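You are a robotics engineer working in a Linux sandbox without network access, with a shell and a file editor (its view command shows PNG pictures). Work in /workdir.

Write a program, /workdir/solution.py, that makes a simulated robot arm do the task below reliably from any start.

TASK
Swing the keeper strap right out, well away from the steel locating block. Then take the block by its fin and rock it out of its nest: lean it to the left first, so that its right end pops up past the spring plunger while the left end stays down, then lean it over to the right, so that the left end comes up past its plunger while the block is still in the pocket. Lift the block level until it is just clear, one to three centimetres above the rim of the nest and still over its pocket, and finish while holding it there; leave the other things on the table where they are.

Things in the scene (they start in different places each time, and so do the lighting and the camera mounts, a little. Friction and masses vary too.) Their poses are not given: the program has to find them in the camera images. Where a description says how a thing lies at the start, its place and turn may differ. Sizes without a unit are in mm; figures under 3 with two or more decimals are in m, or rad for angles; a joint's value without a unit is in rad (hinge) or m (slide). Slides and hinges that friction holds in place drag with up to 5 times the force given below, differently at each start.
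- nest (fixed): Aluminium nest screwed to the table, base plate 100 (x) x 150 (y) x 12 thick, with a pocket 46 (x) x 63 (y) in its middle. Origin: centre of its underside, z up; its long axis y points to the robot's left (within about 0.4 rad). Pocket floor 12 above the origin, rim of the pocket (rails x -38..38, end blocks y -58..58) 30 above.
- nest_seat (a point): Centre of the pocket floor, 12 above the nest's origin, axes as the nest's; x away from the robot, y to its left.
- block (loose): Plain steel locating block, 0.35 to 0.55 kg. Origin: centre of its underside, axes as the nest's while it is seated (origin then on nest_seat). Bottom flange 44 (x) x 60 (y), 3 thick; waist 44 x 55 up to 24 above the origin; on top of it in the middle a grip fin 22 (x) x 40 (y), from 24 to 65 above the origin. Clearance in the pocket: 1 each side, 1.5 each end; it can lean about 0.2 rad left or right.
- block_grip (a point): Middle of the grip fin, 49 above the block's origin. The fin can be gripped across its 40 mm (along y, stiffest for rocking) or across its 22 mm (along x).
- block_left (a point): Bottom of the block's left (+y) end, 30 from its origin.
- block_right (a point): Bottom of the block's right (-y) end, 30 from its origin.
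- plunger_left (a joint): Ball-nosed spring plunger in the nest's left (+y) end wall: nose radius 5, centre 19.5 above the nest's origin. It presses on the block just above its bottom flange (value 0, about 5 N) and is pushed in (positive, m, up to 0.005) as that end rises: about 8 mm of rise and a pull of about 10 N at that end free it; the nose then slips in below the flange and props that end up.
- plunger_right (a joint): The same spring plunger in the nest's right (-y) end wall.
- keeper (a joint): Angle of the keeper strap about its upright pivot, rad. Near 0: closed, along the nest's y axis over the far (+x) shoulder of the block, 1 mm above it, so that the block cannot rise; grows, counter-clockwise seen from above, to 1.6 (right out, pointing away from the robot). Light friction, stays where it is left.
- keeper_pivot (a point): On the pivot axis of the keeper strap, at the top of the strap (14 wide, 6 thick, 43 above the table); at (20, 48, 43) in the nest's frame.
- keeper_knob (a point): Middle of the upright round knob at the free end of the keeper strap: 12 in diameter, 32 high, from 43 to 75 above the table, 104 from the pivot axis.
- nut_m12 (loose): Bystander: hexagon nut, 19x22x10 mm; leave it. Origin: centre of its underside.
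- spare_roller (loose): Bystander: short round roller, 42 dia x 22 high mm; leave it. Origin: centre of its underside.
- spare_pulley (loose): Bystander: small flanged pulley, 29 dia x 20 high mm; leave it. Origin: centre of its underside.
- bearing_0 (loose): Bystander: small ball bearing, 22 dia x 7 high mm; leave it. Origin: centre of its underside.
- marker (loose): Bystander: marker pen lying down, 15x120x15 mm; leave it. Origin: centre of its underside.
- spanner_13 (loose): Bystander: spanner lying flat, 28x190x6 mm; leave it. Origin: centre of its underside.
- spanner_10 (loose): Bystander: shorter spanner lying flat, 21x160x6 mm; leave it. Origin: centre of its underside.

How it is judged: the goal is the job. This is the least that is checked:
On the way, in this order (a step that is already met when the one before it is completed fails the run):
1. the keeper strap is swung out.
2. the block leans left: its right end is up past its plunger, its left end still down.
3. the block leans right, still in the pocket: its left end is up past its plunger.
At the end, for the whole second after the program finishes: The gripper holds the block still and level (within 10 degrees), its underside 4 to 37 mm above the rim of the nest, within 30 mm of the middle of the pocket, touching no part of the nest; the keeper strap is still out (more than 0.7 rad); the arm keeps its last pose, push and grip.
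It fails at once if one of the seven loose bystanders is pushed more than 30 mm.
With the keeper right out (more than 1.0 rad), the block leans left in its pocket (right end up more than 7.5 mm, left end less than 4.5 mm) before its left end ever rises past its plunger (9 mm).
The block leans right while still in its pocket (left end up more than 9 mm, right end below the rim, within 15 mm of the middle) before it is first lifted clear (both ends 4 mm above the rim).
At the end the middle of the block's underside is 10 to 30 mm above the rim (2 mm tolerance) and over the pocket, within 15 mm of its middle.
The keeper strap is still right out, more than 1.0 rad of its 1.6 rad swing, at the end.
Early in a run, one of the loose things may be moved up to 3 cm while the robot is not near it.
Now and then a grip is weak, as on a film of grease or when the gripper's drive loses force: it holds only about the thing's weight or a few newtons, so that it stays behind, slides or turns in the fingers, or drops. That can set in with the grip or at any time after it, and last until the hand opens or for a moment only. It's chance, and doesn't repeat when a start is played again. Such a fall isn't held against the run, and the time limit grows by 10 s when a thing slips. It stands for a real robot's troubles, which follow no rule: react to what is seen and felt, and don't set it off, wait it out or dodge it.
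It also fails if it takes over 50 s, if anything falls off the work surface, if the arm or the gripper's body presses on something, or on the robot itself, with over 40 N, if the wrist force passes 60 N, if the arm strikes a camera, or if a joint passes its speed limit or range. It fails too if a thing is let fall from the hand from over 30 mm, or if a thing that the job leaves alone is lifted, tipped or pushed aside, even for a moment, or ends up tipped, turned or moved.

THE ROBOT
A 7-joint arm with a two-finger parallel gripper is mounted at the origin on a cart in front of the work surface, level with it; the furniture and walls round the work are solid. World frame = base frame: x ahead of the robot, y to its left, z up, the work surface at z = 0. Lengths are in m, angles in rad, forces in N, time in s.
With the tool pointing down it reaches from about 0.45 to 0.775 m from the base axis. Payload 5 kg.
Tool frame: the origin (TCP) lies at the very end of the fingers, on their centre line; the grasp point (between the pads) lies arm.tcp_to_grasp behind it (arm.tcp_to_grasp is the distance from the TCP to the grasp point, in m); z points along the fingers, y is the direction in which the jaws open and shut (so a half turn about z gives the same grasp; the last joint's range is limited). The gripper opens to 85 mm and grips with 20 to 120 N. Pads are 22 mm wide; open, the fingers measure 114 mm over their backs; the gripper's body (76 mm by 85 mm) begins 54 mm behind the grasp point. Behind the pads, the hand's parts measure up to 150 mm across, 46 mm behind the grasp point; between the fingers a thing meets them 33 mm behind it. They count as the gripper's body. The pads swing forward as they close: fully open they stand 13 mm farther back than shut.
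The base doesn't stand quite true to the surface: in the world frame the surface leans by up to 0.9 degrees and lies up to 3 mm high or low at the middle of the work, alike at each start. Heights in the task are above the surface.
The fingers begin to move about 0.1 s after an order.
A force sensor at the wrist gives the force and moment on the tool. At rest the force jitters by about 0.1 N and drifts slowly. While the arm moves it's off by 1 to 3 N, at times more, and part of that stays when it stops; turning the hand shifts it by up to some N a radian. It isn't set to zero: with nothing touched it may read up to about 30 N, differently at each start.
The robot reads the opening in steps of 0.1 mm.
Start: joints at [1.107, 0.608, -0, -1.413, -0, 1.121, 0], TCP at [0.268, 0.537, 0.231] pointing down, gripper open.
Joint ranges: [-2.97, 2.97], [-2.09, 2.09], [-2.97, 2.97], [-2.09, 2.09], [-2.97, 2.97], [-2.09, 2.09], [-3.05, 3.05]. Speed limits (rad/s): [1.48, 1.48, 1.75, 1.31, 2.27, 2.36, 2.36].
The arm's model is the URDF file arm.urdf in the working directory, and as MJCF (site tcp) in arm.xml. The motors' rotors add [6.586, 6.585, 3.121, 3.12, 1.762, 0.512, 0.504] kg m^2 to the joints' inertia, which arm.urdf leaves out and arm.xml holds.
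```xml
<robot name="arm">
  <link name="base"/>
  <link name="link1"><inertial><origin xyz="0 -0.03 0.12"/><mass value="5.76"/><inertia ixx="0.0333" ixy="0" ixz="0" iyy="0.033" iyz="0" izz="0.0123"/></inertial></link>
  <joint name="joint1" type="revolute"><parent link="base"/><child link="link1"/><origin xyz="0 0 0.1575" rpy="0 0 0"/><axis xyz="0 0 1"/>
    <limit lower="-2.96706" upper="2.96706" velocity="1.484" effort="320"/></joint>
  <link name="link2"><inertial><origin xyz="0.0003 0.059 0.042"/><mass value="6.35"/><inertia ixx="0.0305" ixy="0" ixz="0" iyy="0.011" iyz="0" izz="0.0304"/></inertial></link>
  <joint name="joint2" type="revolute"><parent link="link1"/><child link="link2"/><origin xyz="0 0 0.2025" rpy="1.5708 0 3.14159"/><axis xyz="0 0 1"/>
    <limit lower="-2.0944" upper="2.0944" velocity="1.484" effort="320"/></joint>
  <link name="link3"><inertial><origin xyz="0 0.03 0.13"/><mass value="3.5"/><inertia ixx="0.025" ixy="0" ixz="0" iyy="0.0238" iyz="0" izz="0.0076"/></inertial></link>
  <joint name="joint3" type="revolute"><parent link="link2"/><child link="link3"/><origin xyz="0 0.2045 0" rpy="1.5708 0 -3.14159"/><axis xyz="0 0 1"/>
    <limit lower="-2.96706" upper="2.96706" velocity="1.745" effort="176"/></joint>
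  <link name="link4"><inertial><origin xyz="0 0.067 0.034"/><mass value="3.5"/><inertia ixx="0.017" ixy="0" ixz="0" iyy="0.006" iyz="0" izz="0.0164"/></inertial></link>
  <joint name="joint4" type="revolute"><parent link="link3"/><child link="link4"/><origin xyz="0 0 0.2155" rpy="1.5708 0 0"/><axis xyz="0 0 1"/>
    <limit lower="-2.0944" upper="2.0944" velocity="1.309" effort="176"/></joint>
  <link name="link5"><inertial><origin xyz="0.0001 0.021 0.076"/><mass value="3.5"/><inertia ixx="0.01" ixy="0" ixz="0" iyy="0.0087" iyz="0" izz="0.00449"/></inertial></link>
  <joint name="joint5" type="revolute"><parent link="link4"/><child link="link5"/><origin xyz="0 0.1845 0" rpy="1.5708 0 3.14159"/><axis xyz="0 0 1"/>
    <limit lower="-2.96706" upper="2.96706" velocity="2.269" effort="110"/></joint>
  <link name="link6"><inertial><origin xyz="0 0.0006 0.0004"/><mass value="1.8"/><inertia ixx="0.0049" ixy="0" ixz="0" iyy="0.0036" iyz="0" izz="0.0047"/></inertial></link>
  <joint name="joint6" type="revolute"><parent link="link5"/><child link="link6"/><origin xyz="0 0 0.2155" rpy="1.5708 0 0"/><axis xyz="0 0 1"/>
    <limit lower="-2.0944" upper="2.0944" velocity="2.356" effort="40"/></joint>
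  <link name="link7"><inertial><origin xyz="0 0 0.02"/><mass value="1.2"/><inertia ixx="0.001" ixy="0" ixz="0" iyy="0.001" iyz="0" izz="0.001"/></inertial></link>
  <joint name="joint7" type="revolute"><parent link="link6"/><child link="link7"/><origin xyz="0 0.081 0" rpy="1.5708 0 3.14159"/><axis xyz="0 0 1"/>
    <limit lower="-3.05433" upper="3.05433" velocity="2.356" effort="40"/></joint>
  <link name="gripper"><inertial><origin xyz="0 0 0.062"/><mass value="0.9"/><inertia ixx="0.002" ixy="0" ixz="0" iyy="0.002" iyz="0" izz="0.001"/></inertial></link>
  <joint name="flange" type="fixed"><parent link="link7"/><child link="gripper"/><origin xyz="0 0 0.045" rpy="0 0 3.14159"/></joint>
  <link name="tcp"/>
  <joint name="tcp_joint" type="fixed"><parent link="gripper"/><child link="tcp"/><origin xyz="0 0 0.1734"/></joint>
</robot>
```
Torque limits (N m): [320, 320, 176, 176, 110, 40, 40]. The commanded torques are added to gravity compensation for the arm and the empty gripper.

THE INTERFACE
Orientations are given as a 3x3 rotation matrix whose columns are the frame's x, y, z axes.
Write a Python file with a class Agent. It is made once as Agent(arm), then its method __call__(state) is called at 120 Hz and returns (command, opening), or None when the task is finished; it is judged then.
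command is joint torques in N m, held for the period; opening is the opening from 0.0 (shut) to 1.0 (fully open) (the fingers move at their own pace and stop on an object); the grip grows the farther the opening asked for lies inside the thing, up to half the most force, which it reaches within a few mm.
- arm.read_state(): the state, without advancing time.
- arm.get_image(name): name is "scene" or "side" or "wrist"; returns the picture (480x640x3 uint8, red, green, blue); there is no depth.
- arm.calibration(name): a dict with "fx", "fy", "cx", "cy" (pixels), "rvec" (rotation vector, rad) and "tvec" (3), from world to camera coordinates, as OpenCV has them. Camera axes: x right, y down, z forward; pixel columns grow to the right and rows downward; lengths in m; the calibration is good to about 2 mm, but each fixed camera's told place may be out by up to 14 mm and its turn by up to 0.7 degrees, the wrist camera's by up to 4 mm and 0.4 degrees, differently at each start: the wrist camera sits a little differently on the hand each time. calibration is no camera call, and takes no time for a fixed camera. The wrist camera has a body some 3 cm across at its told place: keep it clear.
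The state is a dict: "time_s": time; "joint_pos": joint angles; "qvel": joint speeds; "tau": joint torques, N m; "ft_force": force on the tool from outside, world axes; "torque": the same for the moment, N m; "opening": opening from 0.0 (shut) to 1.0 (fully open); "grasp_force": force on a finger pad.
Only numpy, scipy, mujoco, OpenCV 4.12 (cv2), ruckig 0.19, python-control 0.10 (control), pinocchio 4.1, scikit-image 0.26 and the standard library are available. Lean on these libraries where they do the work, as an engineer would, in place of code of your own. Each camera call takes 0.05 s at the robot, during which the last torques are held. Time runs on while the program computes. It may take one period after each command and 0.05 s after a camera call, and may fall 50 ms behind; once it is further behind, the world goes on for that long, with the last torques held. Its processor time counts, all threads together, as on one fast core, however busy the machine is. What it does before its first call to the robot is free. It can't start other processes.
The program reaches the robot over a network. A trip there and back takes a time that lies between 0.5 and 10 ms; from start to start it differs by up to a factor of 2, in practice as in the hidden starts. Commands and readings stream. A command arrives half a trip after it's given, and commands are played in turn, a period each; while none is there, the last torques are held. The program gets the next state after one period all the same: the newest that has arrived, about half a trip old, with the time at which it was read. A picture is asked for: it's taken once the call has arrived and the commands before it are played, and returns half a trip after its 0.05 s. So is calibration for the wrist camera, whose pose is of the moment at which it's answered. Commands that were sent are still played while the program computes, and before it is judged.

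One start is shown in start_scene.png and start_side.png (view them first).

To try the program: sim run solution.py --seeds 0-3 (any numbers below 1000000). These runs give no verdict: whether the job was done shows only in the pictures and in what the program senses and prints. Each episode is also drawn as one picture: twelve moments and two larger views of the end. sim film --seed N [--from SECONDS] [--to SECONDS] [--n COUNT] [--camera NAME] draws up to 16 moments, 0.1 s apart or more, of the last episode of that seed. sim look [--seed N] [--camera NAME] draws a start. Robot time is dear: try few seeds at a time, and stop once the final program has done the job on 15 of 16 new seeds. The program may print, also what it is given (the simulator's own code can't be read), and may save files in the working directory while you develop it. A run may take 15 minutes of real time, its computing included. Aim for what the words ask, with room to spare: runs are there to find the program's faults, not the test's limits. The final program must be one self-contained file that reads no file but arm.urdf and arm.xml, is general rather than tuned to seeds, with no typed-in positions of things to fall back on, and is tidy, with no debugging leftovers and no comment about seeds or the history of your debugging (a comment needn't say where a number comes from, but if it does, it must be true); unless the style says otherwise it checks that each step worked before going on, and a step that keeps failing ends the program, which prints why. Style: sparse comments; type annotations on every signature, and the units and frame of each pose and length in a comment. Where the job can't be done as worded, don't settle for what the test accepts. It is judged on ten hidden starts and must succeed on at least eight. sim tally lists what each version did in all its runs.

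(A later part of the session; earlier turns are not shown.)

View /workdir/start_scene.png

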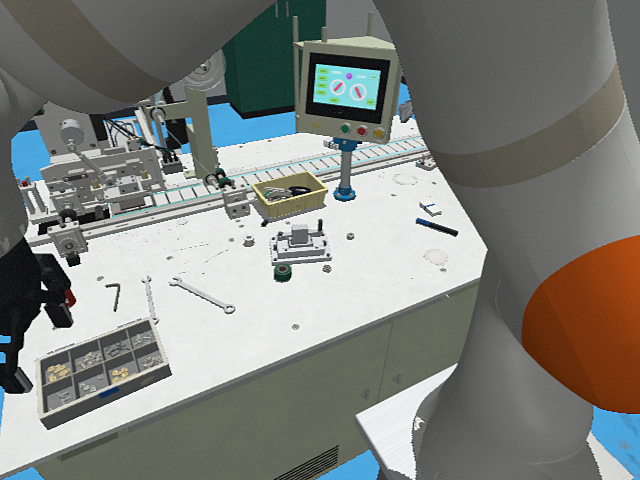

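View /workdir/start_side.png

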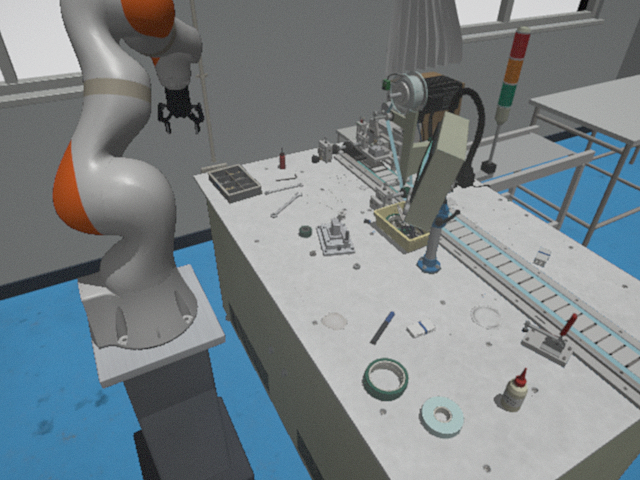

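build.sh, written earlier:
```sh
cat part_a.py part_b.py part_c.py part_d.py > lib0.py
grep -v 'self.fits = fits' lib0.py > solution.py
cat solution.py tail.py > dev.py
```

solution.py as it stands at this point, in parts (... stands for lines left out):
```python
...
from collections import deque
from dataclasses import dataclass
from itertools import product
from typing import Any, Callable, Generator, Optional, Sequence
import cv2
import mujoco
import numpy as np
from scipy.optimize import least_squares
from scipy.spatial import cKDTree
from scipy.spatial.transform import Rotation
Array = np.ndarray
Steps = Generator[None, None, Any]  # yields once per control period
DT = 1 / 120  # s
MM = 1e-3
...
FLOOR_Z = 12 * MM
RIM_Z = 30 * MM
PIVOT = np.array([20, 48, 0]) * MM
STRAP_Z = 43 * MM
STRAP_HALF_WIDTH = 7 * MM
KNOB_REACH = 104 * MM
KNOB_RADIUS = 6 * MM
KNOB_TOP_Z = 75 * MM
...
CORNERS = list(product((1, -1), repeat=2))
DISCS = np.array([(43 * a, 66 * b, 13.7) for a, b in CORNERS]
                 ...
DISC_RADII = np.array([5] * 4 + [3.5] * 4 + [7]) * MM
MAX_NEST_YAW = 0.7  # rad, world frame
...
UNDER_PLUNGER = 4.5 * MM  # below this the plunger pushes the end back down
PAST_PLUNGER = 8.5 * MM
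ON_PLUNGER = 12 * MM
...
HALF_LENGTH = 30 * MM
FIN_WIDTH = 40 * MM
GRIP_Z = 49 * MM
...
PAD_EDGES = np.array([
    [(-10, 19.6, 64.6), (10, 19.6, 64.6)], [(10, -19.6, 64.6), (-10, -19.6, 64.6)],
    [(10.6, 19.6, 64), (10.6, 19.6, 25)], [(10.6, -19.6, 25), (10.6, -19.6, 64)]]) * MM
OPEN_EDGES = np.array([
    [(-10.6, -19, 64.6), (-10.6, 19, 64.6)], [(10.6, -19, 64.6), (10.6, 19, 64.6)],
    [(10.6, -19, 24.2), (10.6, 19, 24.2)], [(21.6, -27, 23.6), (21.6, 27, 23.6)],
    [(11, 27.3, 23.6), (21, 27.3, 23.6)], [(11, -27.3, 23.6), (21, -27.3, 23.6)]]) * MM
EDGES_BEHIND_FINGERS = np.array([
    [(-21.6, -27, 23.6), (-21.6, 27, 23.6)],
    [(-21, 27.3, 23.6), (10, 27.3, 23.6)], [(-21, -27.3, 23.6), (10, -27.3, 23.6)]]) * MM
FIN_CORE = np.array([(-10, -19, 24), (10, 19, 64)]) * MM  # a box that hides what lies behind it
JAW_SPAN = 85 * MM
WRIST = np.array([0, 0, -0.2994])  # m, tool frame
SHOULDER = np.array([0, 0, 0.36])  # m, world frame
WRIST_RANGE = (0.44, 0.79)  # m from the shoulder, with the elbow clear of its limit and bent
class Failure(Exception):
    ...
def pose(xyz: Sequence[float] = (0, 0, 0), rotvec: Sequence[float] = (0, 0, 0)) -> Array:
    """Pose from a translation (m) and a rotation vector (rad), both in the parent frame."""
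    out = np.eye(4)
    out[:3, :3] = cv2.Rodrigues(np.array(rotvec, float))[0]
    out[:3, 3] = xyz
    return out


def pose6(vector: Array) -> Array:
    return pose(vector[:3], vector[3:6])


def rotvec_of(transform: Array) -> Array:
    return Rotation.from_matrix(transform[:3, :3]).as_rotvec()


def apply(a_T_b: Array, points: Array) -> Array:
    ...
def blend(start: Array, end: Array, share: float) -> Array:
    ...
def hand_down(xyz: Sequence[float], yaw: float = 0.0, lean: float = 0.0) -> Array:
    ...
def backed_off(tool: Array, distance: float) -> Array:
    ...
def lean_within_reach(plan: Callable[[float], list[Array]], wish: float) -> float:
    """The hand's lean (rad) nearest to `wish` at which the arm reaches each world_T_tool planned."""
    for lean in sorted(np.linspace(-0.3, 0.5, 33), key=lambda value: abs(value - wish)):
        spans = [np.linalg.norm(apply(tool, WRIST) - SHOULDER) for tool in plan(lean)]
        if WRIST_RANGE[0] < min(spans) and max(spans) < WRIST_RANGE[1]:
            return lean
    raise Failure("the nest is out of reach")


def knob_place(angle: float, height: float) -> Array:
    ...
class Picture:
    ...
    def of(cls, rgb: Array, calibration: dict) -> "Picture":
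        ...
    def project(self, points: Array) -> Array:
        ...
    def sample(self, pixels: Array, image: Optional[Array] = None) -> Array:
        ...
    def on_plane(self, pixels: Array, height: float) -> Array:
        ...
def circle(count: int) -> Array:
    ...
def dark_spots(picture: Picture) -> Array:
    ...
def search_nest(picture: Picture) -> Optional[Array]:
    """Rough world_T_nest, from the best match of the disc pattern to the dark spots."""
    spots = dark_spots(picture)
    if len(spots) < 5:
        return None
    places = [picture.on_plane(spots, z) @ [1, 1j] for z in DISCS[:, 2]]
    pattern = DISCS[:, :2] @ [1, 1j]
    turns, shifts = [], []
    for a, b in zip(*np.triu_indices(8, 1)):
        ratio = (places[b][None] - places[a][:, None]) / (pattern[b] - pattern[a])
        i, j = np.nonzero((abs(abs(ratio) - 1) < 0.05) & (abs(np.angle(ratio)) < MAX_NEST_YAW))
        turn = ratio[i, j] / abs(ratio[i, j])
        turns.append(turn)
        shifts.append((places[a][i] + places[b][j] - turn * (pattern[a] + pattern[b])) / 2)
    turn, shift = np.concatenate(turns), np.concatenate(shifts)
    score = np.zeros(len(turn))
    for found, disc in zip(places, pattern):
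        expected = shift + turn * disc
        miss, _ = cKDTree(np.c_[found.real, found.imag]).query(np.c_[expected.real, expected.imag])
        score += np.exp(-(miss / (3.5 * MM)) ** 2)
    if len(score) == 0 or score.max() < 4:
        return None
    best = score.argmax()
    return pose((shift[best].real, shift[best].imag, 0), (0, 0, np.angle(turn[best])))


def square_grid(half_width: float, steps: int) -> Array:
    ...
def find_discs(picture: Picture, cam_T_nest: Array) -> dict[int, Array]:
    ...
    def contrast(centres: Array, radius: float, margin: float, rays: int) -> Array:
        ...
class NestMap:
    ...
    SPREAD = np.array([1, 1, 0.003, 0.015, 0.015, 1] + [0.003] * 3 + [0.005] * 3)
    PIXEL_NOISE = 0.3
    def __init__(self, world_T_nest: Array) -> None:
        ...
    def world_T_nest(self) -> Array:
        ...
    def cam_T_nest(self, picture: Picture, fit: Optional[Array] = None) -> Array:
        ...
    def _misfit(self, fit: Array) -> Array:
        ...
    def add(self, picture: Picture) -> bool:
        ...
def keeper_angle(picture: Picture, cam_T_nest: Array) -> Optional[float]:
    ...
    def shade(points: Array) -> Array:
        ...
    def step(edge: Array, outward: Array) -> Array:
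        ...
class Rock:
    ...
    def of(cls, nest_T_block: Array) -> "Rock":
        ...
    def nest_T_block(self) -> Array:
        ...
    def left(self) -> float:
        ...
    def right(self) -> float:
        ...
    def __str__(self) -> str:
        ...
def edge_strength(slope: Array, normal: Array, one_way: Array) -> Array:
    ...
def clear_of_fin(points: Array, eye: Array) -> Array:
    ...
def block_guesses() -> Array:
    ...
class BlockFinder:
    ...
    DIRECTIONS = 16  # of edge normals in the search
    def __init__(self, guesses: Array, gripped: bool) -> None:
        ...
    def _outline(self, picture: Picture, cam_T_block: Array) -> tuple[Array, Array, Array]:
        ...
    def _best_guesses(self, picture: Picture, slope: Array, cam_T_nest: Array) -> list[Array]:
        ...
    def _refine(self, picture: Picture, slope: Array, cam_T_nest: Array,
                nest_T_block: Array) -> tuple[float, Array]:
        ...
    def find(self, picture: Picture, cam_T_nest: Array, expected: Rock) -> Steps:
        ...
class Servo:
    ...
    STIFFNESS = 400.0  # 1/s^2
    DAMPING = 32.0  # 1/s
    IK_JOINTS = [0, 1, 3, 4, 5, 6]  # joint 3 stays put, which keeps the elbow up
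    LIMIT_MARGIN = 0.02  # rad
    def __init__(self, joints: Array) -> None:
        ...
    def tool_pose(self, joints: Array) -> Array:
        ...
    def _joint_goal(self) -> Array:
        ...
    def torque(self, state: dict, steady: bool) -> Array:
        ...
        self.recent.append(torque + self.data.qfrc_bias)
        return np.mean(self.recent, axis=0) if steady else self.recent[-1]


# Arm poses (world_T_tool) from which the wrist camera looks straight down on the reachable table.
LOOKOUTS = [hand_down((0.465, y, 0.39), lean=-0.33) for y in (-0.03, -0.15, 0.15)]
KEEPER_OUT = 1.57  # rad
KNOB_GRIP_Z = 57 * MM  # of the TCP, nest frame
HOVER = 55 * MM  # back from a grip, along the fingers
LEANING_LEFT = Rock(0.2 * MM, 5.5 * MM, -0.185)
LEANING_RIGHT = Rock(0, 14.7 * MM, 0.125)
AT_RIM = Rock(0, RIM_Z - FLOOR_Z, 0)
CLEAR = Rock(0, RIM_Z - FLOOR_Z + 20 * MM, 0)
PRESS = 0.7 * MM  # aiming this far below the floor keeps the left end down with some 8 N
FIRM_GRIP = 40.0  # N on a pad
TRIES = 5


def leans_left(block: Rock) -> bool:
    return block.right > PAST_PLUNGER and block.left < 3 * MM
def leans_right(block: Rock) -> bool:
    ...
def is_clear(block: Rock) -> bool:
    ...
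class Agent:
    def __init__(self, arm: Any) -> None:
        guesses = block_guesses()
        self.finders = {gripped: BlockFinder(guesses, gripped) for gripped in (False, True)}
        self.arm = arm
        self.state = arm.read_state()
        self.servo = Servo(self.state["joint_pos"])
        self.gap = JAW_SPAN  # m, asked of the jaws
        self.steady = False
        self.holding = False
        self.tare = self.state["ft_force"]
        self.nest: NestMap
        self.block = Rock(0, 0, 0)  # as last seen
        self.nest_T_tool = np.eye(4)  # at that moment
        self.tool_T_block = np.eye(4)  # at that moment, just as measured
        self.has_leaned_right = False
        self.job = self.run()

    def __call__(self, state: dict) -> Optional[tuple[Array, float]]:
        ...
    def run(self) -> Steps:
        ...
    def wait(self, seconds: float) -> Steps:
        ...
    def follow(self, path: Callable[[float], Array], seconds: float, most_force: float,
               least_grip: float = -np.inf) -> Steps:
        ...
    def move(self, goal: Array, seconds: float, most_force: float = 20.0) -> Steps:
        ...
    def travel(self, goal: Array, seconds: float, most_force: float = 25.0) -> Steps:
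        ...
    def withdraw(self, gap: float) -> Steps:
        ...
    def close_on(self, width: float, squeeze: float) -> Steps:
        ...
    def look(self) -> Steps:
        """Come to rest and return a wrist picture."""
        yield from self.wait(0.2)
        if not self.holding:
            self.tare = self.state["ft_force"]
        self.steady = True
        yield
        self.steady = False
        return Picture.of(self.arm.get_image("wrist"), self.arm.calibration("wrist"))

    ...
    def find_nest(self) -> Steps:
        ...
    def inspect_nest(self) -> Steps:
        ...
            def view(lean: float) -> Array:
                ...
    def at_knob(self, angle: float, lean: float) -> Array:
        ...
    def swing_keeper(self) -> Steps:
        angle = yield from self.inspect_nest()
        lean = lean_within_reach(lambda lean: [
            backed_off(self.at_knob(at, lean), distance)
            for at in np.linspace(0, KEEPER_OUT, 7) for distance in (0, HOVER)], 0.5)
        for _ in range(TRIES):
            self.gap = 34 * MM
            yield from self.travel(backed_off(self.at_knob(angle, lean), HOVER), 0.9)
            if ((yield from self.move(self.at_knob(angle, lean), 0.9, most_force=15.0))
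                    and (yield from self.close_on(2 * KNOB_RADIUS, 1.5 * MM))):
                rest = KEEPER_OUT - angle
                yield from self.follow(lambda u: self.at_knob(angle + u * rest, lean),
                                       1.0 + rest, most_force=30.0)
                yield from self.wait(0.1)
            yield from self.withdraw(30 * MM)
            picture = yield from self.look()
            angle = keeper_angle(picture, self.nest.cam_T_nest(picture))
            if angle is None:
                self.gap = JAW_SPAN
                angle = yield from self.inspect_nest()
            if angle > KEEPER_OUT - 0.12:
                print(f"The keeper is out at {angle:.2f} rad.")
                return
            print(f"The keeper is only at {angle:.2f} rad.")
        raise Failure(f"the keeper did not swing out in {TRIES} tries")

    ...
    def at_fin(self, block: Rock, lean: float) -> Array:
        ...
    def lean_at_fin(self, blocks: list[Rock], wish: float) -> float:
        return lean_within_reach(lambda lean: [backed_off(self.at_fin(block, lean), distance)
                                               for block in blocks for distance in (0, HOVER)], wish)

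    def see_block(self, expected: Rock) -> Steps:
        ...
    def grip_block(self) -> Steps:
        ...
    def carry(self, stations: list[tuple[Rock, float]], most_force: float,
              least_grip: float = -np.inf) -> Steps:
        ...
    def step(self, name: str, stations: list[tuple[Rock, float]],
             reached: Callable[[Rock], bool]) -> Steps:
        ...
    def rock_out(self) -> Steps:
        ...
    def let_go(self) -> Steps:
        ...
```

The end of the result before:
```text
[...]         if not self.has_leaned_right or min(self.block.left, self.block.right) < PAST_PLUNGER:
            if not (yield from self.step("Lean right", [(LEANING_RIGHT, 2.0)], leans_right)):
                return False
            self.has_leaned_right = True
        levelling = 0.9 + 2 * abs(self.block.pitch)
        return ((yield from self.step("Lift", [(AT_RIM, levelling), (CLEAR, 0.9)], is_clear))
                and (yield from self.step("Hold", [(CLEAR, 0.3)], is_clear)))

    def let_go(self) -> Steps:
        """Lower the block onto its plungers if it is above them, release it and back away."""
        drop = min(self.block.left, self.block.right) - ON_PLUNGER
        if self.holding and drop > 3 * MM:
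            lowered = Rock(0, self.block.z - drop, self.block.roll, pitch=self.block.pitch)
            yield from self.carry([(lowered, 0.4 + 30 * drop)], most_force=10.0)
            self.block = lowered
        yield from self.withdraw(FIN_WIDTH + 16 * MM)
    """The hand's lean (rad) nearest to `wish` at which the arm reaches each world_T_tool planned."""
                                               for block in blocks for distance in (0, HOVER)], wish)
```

```bash
cd /workdir; python3 - <<'E'
s=open('part_a.py').read()
s=s.replace('''"""The hand's lean (rad) nearest to `wish` at which the arm reaches each world_T_tool planned."""''','''"""The hand's lean (rad) nearest to `wish` with each planned world_T_tool within reach."""''')
s=s.replace('''def pose6(vector: Array) -> Array:
''','''def pose6(vector: Array) -> Array:
    """Pose from x, y, z (m) followed by a rotation vector (rad)."""
''')
open('part_a.py','w').write(s)
s=open('part_d.py').read()
s=s.replace('''        return lean_within_reach(lambda lean: [backed_off(self.at_fin(block, lean), distance)
                                               for block in blocks for distance in (0, HOVER)], wish)''','''        return lean_within_reach(lambda lean: [
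            backed_off(self.at_fin(block, lean), distance)
            for block in blocks for distance in (0, HOVER)], wish)''')
s=s.replace('self.withdraw(30 * MM)','self.withdraw(26 * MM)')
s=s.replace('''LEANING_LEFT = Rock''','''# The block's way out, nest frame: m, m, rad.
LEANING_LEFT = Rock''')
s=s.replace("KNOB_GRIP_Z = 57 * MM  # of the TCP, nest frame","KNOB_GRIP_Z = 57 * MM  # m, of the TCP in the nest frame").replace("HOVER = 55 * MM  # back","HOVER = 55 * MM  # m back")
s=s.replace("PRESS = 0.7 * MM  # aiming","PRESS = 0.7 * MM  # m; aiming")
s=s.replace('''        self.tare = self.state["ft_force"]
        self.nest: NestMap''','''        self.tare = self.state["ft_force"]  # N, world frame, with nothing touched
        self.nest: NestMap''')
open('part_d.py','w').write(s)
E
sh build.sh; awk 'length>100' solution.py
sed -e 's/^    return float(angles\[score.argmax()\]).*/    return round(float(angles[score.argmax()]),2),round(float(score.max()),2),round(float(score[abs(angles-angles[score.argmax()])>.08].max()),2)/' -e 's/^    best = score.argmax()$/    best = score.argmax(); print("nest",round(score[best],1),round(max(score[abs(shift-shift[best])>.008],default=0),1),end=" ")/' solution.py > lib1.py
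python3 - <<'E'
from lib1 import *
import pickle,glob
for f in sorted(glob.glob('data/r_*')):
    d=pickle.load(open(f,'rb'));P=[Picture.of(v['img'],v['cal']) for v in d['views'][:3]]
    n=NestMap(search_nest(P[0]));o=[]
    for p in P[:2]: o.append((n.add(p),len(n.sightings[-1][1])))
    print(o,keeper_angle(P[1],n.cam_T_nest(P[1])),keeper_angle(P[2],n.cam_T_nest(P[2])),((n.fit-d['fit'])[:3]*1e3).round(1))
E
```

```text
nest 7.3 3.3 [(True, 8), (True, 7)] (0.08, 1.87, 0.73) (1.56, 1.63, 0.54) [ 0.1  0.1 -0.2]
nest 7.6 3.7 [(True, 8), (True, 6)] (0.09, 1.94, 0.62) (1.55, 1.99, 0.41) [-0.2  0.3  0. ]
nest 8.0 3.6 [(True, 9), (True, 6)] (0.02, 1.71, 0.49) (1.56, 1.56, 0.68) [-0.4  1.1  2.2]
nest 8.8 4.2 [(True, 9), (True, 6)] (0.02, 1.8, 0.41) (1.56, 1.95, 0.56) [ 1.  -0.9 -1.2]
nest 7.3 4.7 [(True, 7), (True, 6)] (0.04, 1.8, 0.46) (1.56, 1.91, 0.48) [ 1.1 -0.9 -1.6]
nest 8.4 3.7 [(True, 9), (True, 6)] (0.02, 1.58, 0.46) (1.56, 1.74, 0.51) [ 0.3 -0.6 -0.9]
nest 7.3 4.7 [(True, 7), (True, 6)] (0.04, 1.79, 0.48) (1.56, 1.9, 0.53) [ 1.2 -0.8 -1.5]
nest 8.4 3.7 [(True, 9), (True, 6)] (0.02, 1.58, 0.45) (1.55, 1.9, 0.66) [-0.2 -0.9 -0.3]
nest 7.6 4.0 [(True, 8), (True, 6)] (0.1, 1.71, 0.51) (0.96, 1.9, 0.56) [-0.8  0.1  0.8]
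nest 6.6 3.5 [(True, 6), (True, 6)] (0.11, 1.64, 0.4) (1.56, 1.88, 0.52) [ 0.8 -0.2 -0.9]
nest 7.1 4.1 [(True, 8), (True, 6)] (0.08, 1.75, 0.33) (1.55, 1.88, 0.48) [ 0.1 -0.6 -0.6]
```

```bash
cd /workdir; sim run solution.py --seeds 1000-1003 | grep -v -e 'Holding\|drawn' | cut -c1-150; sim run solution.py --seeds 1004-1007 | grep -v 'drawn' | cut -c1-150
```

```text
seed 1000: ran (24.99 s, 0.11 s of it while the program computed)
  peaks (forces smoothed over 0.04 s; joint_speed as a share of its limit): {'wrist_N': 9.61, 'joint_speed': 0.71}
  printed:
    The keeper is out at 1.57 rad.
    Lean left: left end 0.6 mm, right end 11.5 mm above the floor, -0.2 mm off centre, tipped 0.00 rad.
    Lean right: left end 18.7 mm, right end 11.5 mm above the floor, 0.4 mm off centre, tipped 0.00 rad.
    Lift: left end 36.9 mm, right end 37.3 mm above the floor, -0.6 mm off centre, tipped 0.00 rad.
    Hold: left end 38.3 mm, right end 37.8 mm above the floor, 0.5 mm off centre, tipped 0.00 rad.
seed 1001: ran (25.61 s, 0.12 s of it while the program computed)
  peaks (forces smoothed over 0.04 s; joint_speed as a share of its limit): {'wrist_N': 20.34, 'joint_speed': 0.71}
  printed:
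    The keeper is out at 1.56 rad.
    Lean left: left end -0.1 mm, right end 11.7 mm above the floor, -0.7 mm off centre, tipped 0.00 rad.
    Lean right: left end 19.5 mm, right end 10.7 mm above the floor, 2.3 mm off centre, tipped 0.00 rad.
    Lift: left end 37.7 mm, right end 38.1 mm above the floor, -0.2 mm off centre, tipped 0.00 rad.
    Hold: left end 38.6 mm, right end 37.3 mm above the floor, 1.5 mm off centre, tipped 0.00 rad.
seed 1002: ran (25.27 s, 0.16 s of it while the program computed)
  peaks (forces smoothed over 0.04 s; joint_speed as a share of its limit): {'wrist_N': 14.1, 'joint_speed': 0.71}
  printed:
    The keeper is out at 1.54 rad.
    Lean left: left end -0.0 mm, right end 11.5 mm above the floor, -0.8 mm off centre, tipped 0.00 rad.
    Lean right: left end 18.5 mm, right end 10.9 mm above the floor, 0.9 mm off centre, tipped 0.00 rad.
    Lift: left end 37.5 mm, right end 37.5 mm above the floor, 0.0 mm off centre, tipped 0.00 rad.
    Hold: left end 37.4 mm, right end 37.4 mm above the floor, 0.0 mm off centre, tipped 0.00 rad.
seed 1003: ran (25.47 s, 0.13 s of it while the program computed)
  peaks (forces smoothed over 0.04 s; joint_speed as a share of its limit): {'wrist_N': 11.54, 'joint_speed': 0.71}
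  printed:
    The keeper is out at 1.55 rad.
    Lean left: left end -0.0 mm, right end 10.9 mm above the floor, -0.3 mm off centre, tipped 0.00 rad.
    Lean right: left end 18.7 mm, right end 11.5 mm above the floor, -0.9 mm off centre, tipped 0.00 rad.
    Lift: left end 37.3 mm, right end 37.5 mm above the floor, 0.1 mm off centre, tipped 0.00 rad.
    Hold: left end 37.6 mm, right end 37.5 mm above the floor, 0.3 mm off centre, tipped 0.00 rad.
4 run
seed 1004: ran (25.19 s, 0.14 s of it while the program computed)
  peaks (forces smoothed over 0.04 s; joint_speed as a share of its limit): {'wrist_N': 10.97, 'joint_speed': 0.71}
  printed:
    The keeper is out at 1.55 rad.
    Lean left: left end -0.4 mm, right end 11.1 mm above the floor, -0.5 mm off centre, tipped 0.00 rad.
    Lean right: left end 18.8 mm, right end 11.0 mm above the floor, 0.9 mm off centre, tipped 0.00 rad.
    Lift: left end 37.3 mm, right end 37.5 mm above the floor, -0.2 mm off centre, tipped 0.00 rad.
    Hold: left end 37.7 mm, right end 37.7 mm above the floor, -0.0 mm off centre, tipped 0.00 rad.
    Holding the block clear: left end 37.7 mm, right end 37.7 mm above the floor, -0.0 mm off centre, tipped 0.00 rad.
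seed 1005: ran (25.47 s, 0.21 s of it while the program computed)
  peaks (forces smoothed over 0.04 s; joint_speed as a share of its limit): {'wrist_N': 12.74, 'joint_speed': 0.71}
  printed:
    The keeper is out at 1.57 rad.
    Lean left: left end -0.1 mm, right end 11.2 mm above the floor, -0.2 mm off centre, tipped 0.00 rad.
    Lean right: left end 18.1 mm, right end 11.3 mm above the floor, -0.2 mm off centre, tipped 0.00 rad.
    Lift: left end 38.0 mm, right end 37.3 mm above the floor, 0.6 mm off centre, tipped 0.00 rad.
    Hold: left end 37.6 mm, right end 37.7 mm above the floor, -0.2 mm off centre, tipped 0.00 rad.
    Holding the block clear: left end 37.6 mm, right end 37.7 mm above the floor, -0.2 mm off centre, tipped 0.00 rad.
seed 1006: ran (25.04 s, 0.12 s of it while the program computed)
  peaks (forces smoothed over 0.04 s; joint_speed as a share of its limit): {'wrist_N': 12.24, 'joint_speed': 0.71}
  printed:
    The keeper is out at 1.55 rad.
    Lean left: left end -0.4 mm, right end 11.5 mm above the floor, -1.3 mm off centre, tipped 0.00 rad.
    Lean right: left end 18.7 mm, right end 10.9 mm above the floor, 0.8 mm off centre, tipped 0.00 rad.
    Lift: left end 37.7 mm, right end 37.6 mm above the floor, 0.0 mm off centre, tipped 0.00 rad.
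    Hold: left end 38.6 mm, right end 37.9 mm above the floor, 0.8 mm off centre, tipped 0.00 rad.
    Holding the block clear: left end 38.6 mm, right end 37.9 mm above the floor, 0.8 mm off centre, tipped 0.00 rad.
seed 1007: ran (25.14 s, 0.18 s of it while the program computed)
  peaks (forces smoothed over 0.04 s; joint_speed as a share of its limit): {'wrist_N': 9.51, 'joint_speed': 0.71}
  printed:
    The keeper is out at 1.56 rad.
    Lean left: left end -0.3 mm, right end 11.1 mm above the floor, -0.4 mm off centre, tipped 0.00 rad.
    Lean right: left end 18.4 mm, right end 11.3 mm above the floor, 0.3 mm off centre, tipped 0.00 rad.
    Lift: left end 37.4 mm, right end 37.3 mm above the floor, -0.3 mm off centre, tipped 0.00 rad.
    Hold: left end 37.3 mm, right end 37.3 mm above the floor, -0.4 mm off centre, tipped 0.00 rad.
    Holding the block clear: left end 37.3 mm, right end 37.3 mm above the floor, -0.4 mm off centre, tipped 0.00 rad.
4 run
```

```bash
cd /workdir; for r in 1008-1011 1012-1015; do sim run solution.py --seeds $r | grep -v 'drawn\|printed' | sed 's/ above the floor//; s/(forces smoothed.*limit)//' | cut -c1-150; done; sim tally
python3 - <<'E'
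import cv2,glob,numpy as np
T=[]
for s in range(1000,1016):
    im=cv2.imread(glob.glob(f'pics/film_*_{s}.png')[0])[675:];im=cv2.resize(im,None,fx=.53,fy=.53,interpolation=cv2.INTER_AREA);cv2.putText(im,str(s),(5,230),0,.7,(0,0,255),2);T.append(im)
T+=[T[0]*0]*2
cv2.imwrite('m.png',np.vstack([np.hstack(T[i:i+3]) for i in range(0,18,3)]))
E
```

View /workdir/m.png

```text
seed 1008: ran (25.72 s, 0.12 s of it while the program computed)
  peaks : {'wrist_N': 8.81, 'joint_speed': 0.71}
    The keeper is out at 1.57 rad.
    Lean left: left end -0.2 mm, right end 10.9 mm, -0.2 mm off centre, tipped 0.00 rad.
    Lean right: left end 18.4 mm, right end 11.4 mm, -0.1 mm off centre, tipped 0.00 rad.
    Lift: left end 37.5 mm, right end 37.2 mm, 0.6 mm off centre, tipped 0.00 rad.
    Hold: left end 37.3 mm, right end 37.4 mm, 0.1 mm off centre, tipped 0.00 rad.
    Holding the block clear: left end 37.3 mm, right end 37.4 mm, 0.1 mm off centre, tipped 0.00 rad.
seed 1009: ran (25.22 s, 0.17 s of it while the program computed)
  peaks : {'wrist_N': 9.38, 'joint_speed': 0.71}
    The keeper is out at 1.54 rad.
    Lean left: left end -0.2 mm, right end 11.1 mm, -0.2 mm off centre, tipped 0.00 rad.
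    Lean right: left end 20.0 mm, right end 11.3 mm, 1.6 mm off centre, tipped 0.00 rad.
    Lift: left end 35.9 mm, right end 37.5 mm, -1.8 mm off centre, tipped 0.00 rad.
    Hold: left end 37.7 mm, right end 37.7 mm, -0.1 mm off centre, tipped 0.00 rad.
    Holding the block clear: left end 37.7 mm, right end 37.7 mm, -0.1 mm off centre, tipped 0.00 rad.
seed 1010: ran (25.66 s, 0.07 s of it while the program computed)
  peaks : {'wrist_N': 9.27, 'joint_speed': 0.71}
    The keeper is out at 1.55 rad.
    Lean left: left end -0.0 mm, right end 11.4 mm, -0.7 mm off centre, tipped 0.00 rad.
    Lean right: left end 19.4 mm, right end 11.5 mm, 1.0 mm off centre, tipped 0.00 rad.
    Lift: left end 37.5 mm, right end 37.4 mm, 0.2 mm off centre, tipped 0.00 rad.
    Hold: left end 38.3 mm, right end 37.5 mm, 1.0 mm off centre, tipped 0.00 rad.
    Holding the block clear: left end 38.3 mm, right end 37.5 mm, 1.0 mm off centre, tipped 0.00 rad.
seed 1011: ran (25.29 s, 0.46 s of it while the program computed)
  peaks : {'wrist_N': 9.01, 'joint_speed': 0.71}
    The keeper is out at 1.55 rad.
    Lean left: left end -0.3 mm, right end 11.2 mm, -0.4 mm off centre, tipped 0.00 rad.
    Lean right: left end 18.7 mm, right end 11.4 mm, 0.2 mm off centre, tipped 0.00 rad.
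    Lift: left end 37.4 mm, right end 37.3 mm, -0.1 mm off centre, tipped 0.00 rad.
    Hold: left end 37.6 mm, right end 37.7 mm, -0.3 mm off centre, tipped 0.00 rad.
    Holding the block clear: left end 37.6 mm, right end 37.7 mm, -0.3 mm off centre, tipped 0.00 rad.
4 run
seed 1012: ran (25.62 s, 0.15 s of it while the program computed)
  peaks : {'wrist_N': 12.63, 'joint_speed': 0.71}
    The keeper is out at 1.55 rad.
    Lean left: left end 0.2 mm, right end 11.0 mm, -0.0 mm off centre, tipped 0.00 rad.
    Lean right: left end 19.5 mm, right end 11.5 mm, 0.7 mm off centre, tipped 0.00 rad.
    Lift: left end 37.9 mm, right end 37.6 mm, 0.4 mm off centre, tipped 0.00 rad.
    Hold: left end 37.6 mm, right end 37.5 mm, 0.3 mm off centre, tipped 0.00 rad.
    Holding the block clear: left end 37.6 mm, right end 37.5 mm, 0.3 mm off centre, tipped 0.00 rad.
seed 1013: ran (25.25 s, 0.08 s of it while the program computed)
  peaks : {'wrist_N': 11.54, 'joint_speed': 0.71}
    The keeper is out at 1.55 rad.
    Lean left: left end -0.3 mm, right end 11.9 mm, -0.9 mm off centre, tipped 0.00 rad.
    Lean right: left end 18.8 mm, right end 10.4 mm, 1.7 mm off centre, tipped 0.00 rad.
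    Lift: left end 37.5 mm, right end 37.7 mm, -0.2 mm off centre, tipped 0.00 rad.
    Hold: left end 37.5 mm, right end 37.5 mm, -0.0 mm off centre, tipped 0.00 rad.
    Holding the block clear: left end 37.5 mm, right end 37.5 mm, -0.0 mm off centre, tipped 0.00 rad.
seed 1014: ran (26.7 s, 0.4 s of it while the program computed)
  peaks : {'wrist_N': 8.84, 'joint_speed': 0.71}
    The keeper is out at 1.56 rad.
    Lean left: left end -0.1 mm, right end 12.0 mm, -0.9 mm off centre, tipped 0.00 rad.
    Lean right: left end 18.4 mm, right end 10.7 mm, 1.0 mm off centre, tipped 0.00 rad.
    Lift: left end 37.5 mm, right end 37.7 mm, 0.0 mm off centre, tipped 0.00 rad.
    Hold: left end 37.5 mm, right end 37.5 mm, 0.2 mm off centre, tipped 0.00 rad.
    Holding the block clear: left end 37.5 mm, right end 37.5 mm, 0.2 mm off centre, tipped 0.00 rad.
seed 1015: ran (24.86 s, 0.08 s of it while the program computed)
  peaks : {'wrist_N': 9.36, 'joint_speed': 0.71}
    The keeper is out at 1.56 rad.
    Lean left: left end -0.0 mm, right end 11.6 mm, -1.0 mm off centre, tipped 0.00 rad.
    Lean right: left end 18.5 mm, right end 11.0 mm, 0.6 mm off centre, tipped 0.00 rad.
    Lift: left end 37.3 mm, right end 37.3 mm, -0.3 mm off centre, tipped 0.00 rad.
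    Hold: left end 37.6 mm, right end 37.6 mm, -0.3 mm off centre, tipped 0.00 rad.
    Holding the block clear: left end 37.6 mm, right end 37.6 mm, -0.3 mm off centre, tipped 0.00 rad.
4 run
version 1, probe0.py: 1 runs, on seeds 0; peak wrist force 0 N, highest fall 0 mm, largest shift of a thing to be left alone 0 mm
version 2, probe1.py: 2 runs, on seeds 0-1; peak wrist force 2 N, highest fall 0 mm, largest shift of a thing to be left alone 0 mm
version 3, dev.py: 2 runs, on seeds 1,25; peak wrist force 21 N, highest fall 0 mm, largest shift of a thing to be left alone 0 mm
version 4, dev.py: 4 runs, on seeds 20-23; peak wrist force 14 N, highest fall 0 mm, largest shift of a thing to be left alone 0 mm
version 5, f1.py: 1 runs, on seeds 36; peak wrist force 34 N, highest fall 0 mm, largest shift of a thing to be left alone 0 mm
version 6, f2.py: 1 runs, on seeds 11; peak wrist force 13 N, highest fall 0 mm, largest shift of a thing to be left alone 0 mm
version 7, f1.py: 1 runs, on seeds 36; peak wrist force 9 N, highest fall 5 mm, largest shift of a thing to be left alone 0 mm
version 8, f2.py: 1 runs, on seeds 11; peak wrist force 12 N, highest fall 0 mm, largest shift of a thing to be left alone 0 mm
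version 9, f3.py: 1 runs, on seeds 44; peak wrist force 11 N, highest fall 15 mm, largest shift of a thing to be left alone 0 mm
version 10, dev.py: 2 runs, on seeds 14,16; peak wrist force 10 N, highest fall 0 mm, largest shift of a thing to be left alone 0 mm
version 11, solution.py as it stands: 16 runs, on seeds 1000-1015; peak wrist force 20 N, highest fall 0 mm, largest shift of a thing to be left alone 0 mm
```

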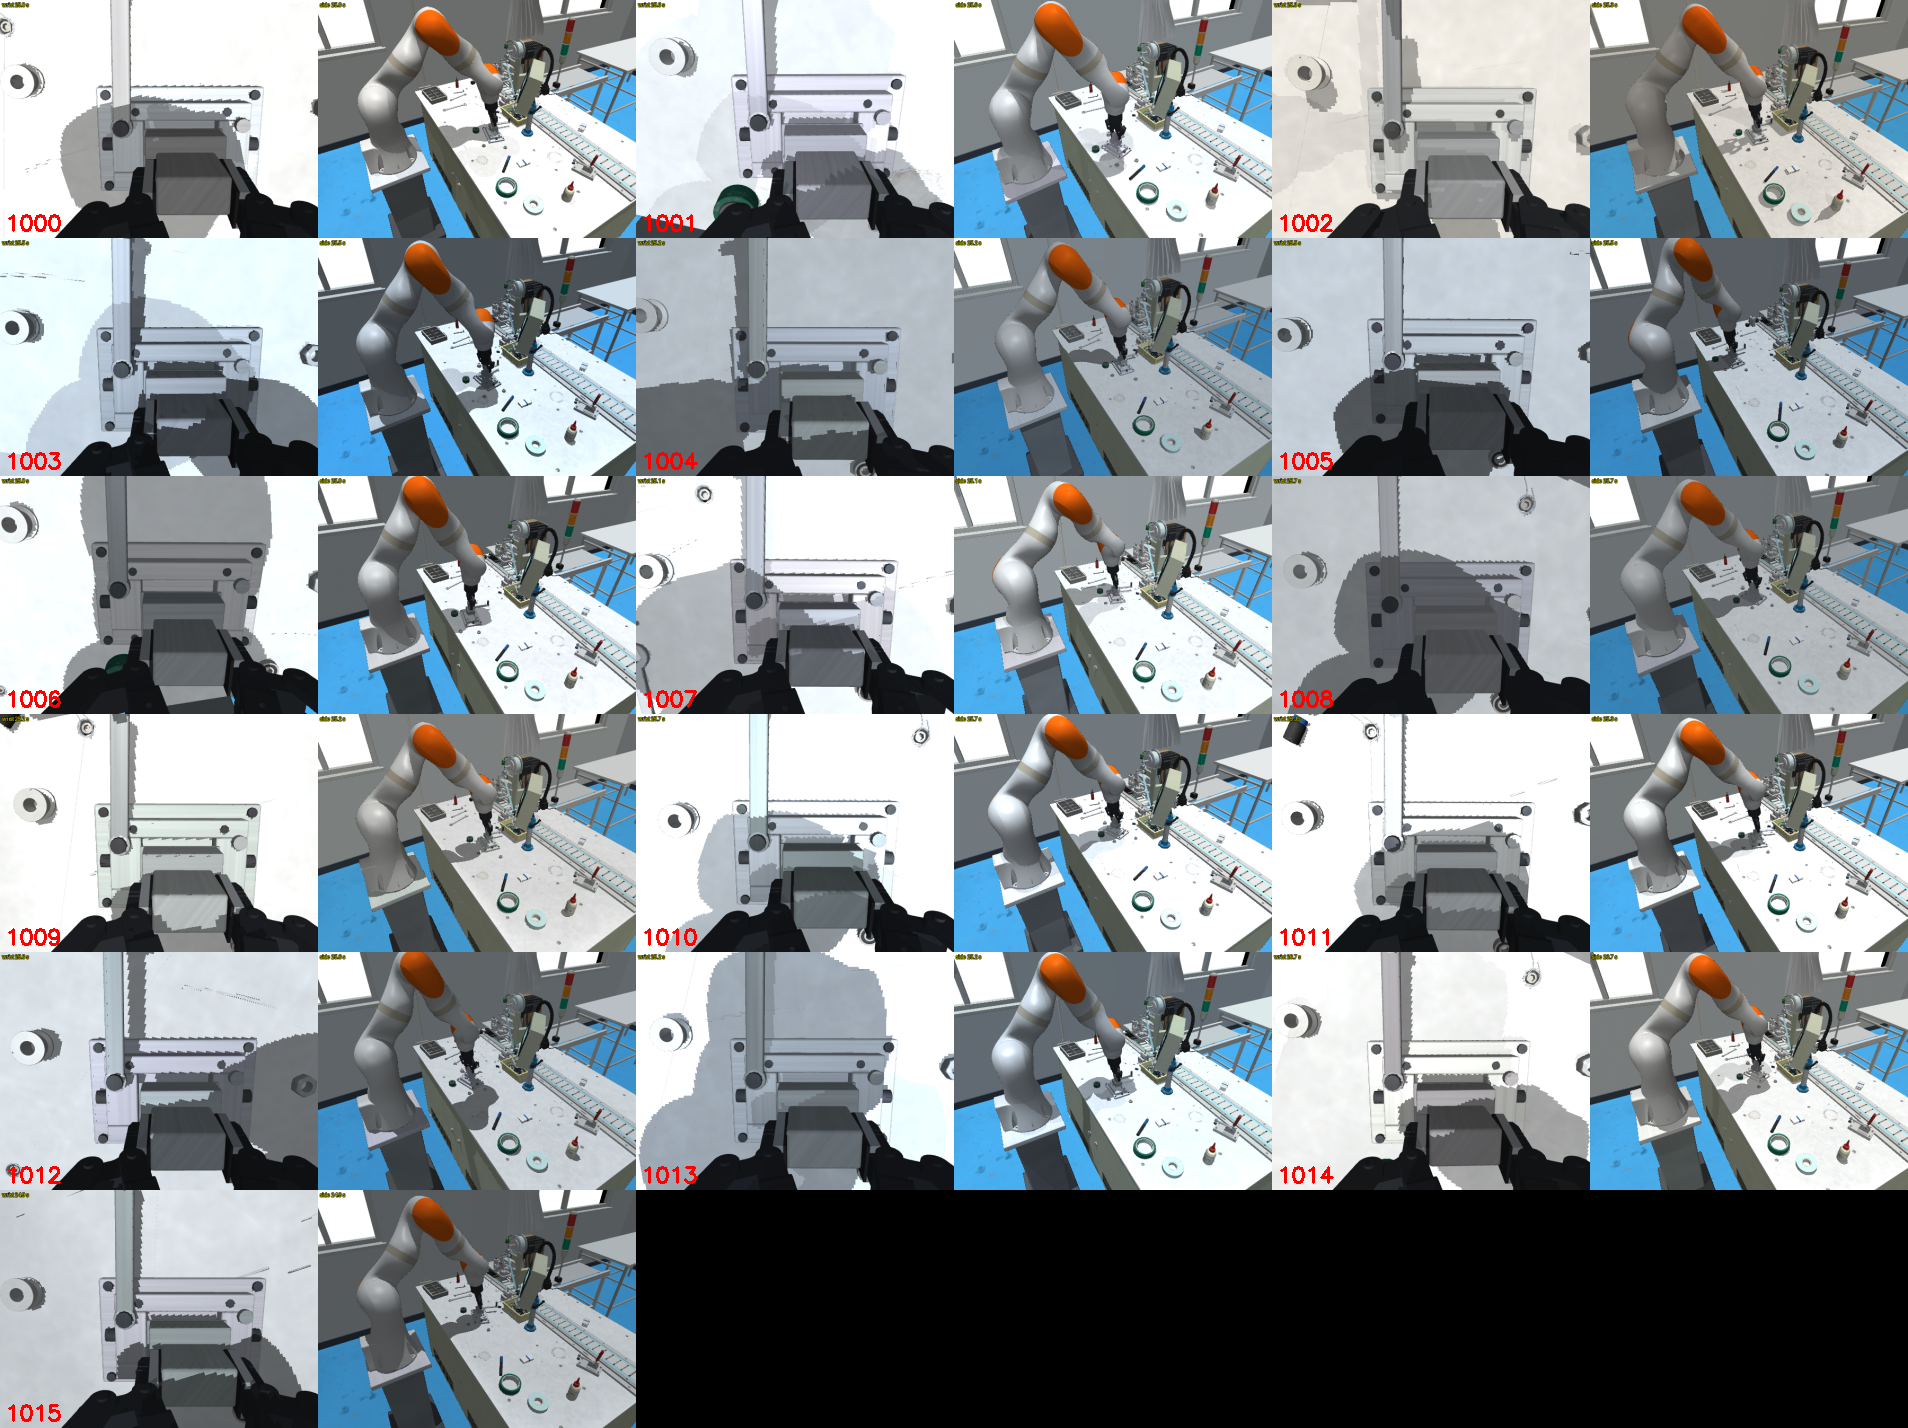

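```bash
cd /workdir; mkdir -p scratch; mv an?.py t?.py f?.py fault.py tail.py part_* lib?.py dev.py probe?.py plot.py build.sh m*.png g.png data old scratch/; grep -n -i 'seed\|pickle\|self.fits\|open(\|debug' solution.py; python3 - <<'E'
import ast
t=ast.parse(open('solution.py').read())
print([f.name for f in ast.walk(t) if isinstance(f,ast.FunctionDef) and (f.returns is None or any(a.annotation is None and a.arg not in('self','cls') for a in f.args.args))])
E
wc -l solution.py; ls; sim tally | tail -1
```

```text
[]
825 solution.py
arm.urdf
arm.xml
pics
scratch
solution.py
start_scene.png
start_side.png
version 11, solution.py as it stands: 16 runs, on seeds 1000-1015; peak wrist force 20 N, highest fall 0 mm, largest shift of a thing to be left alone 0 mm
```

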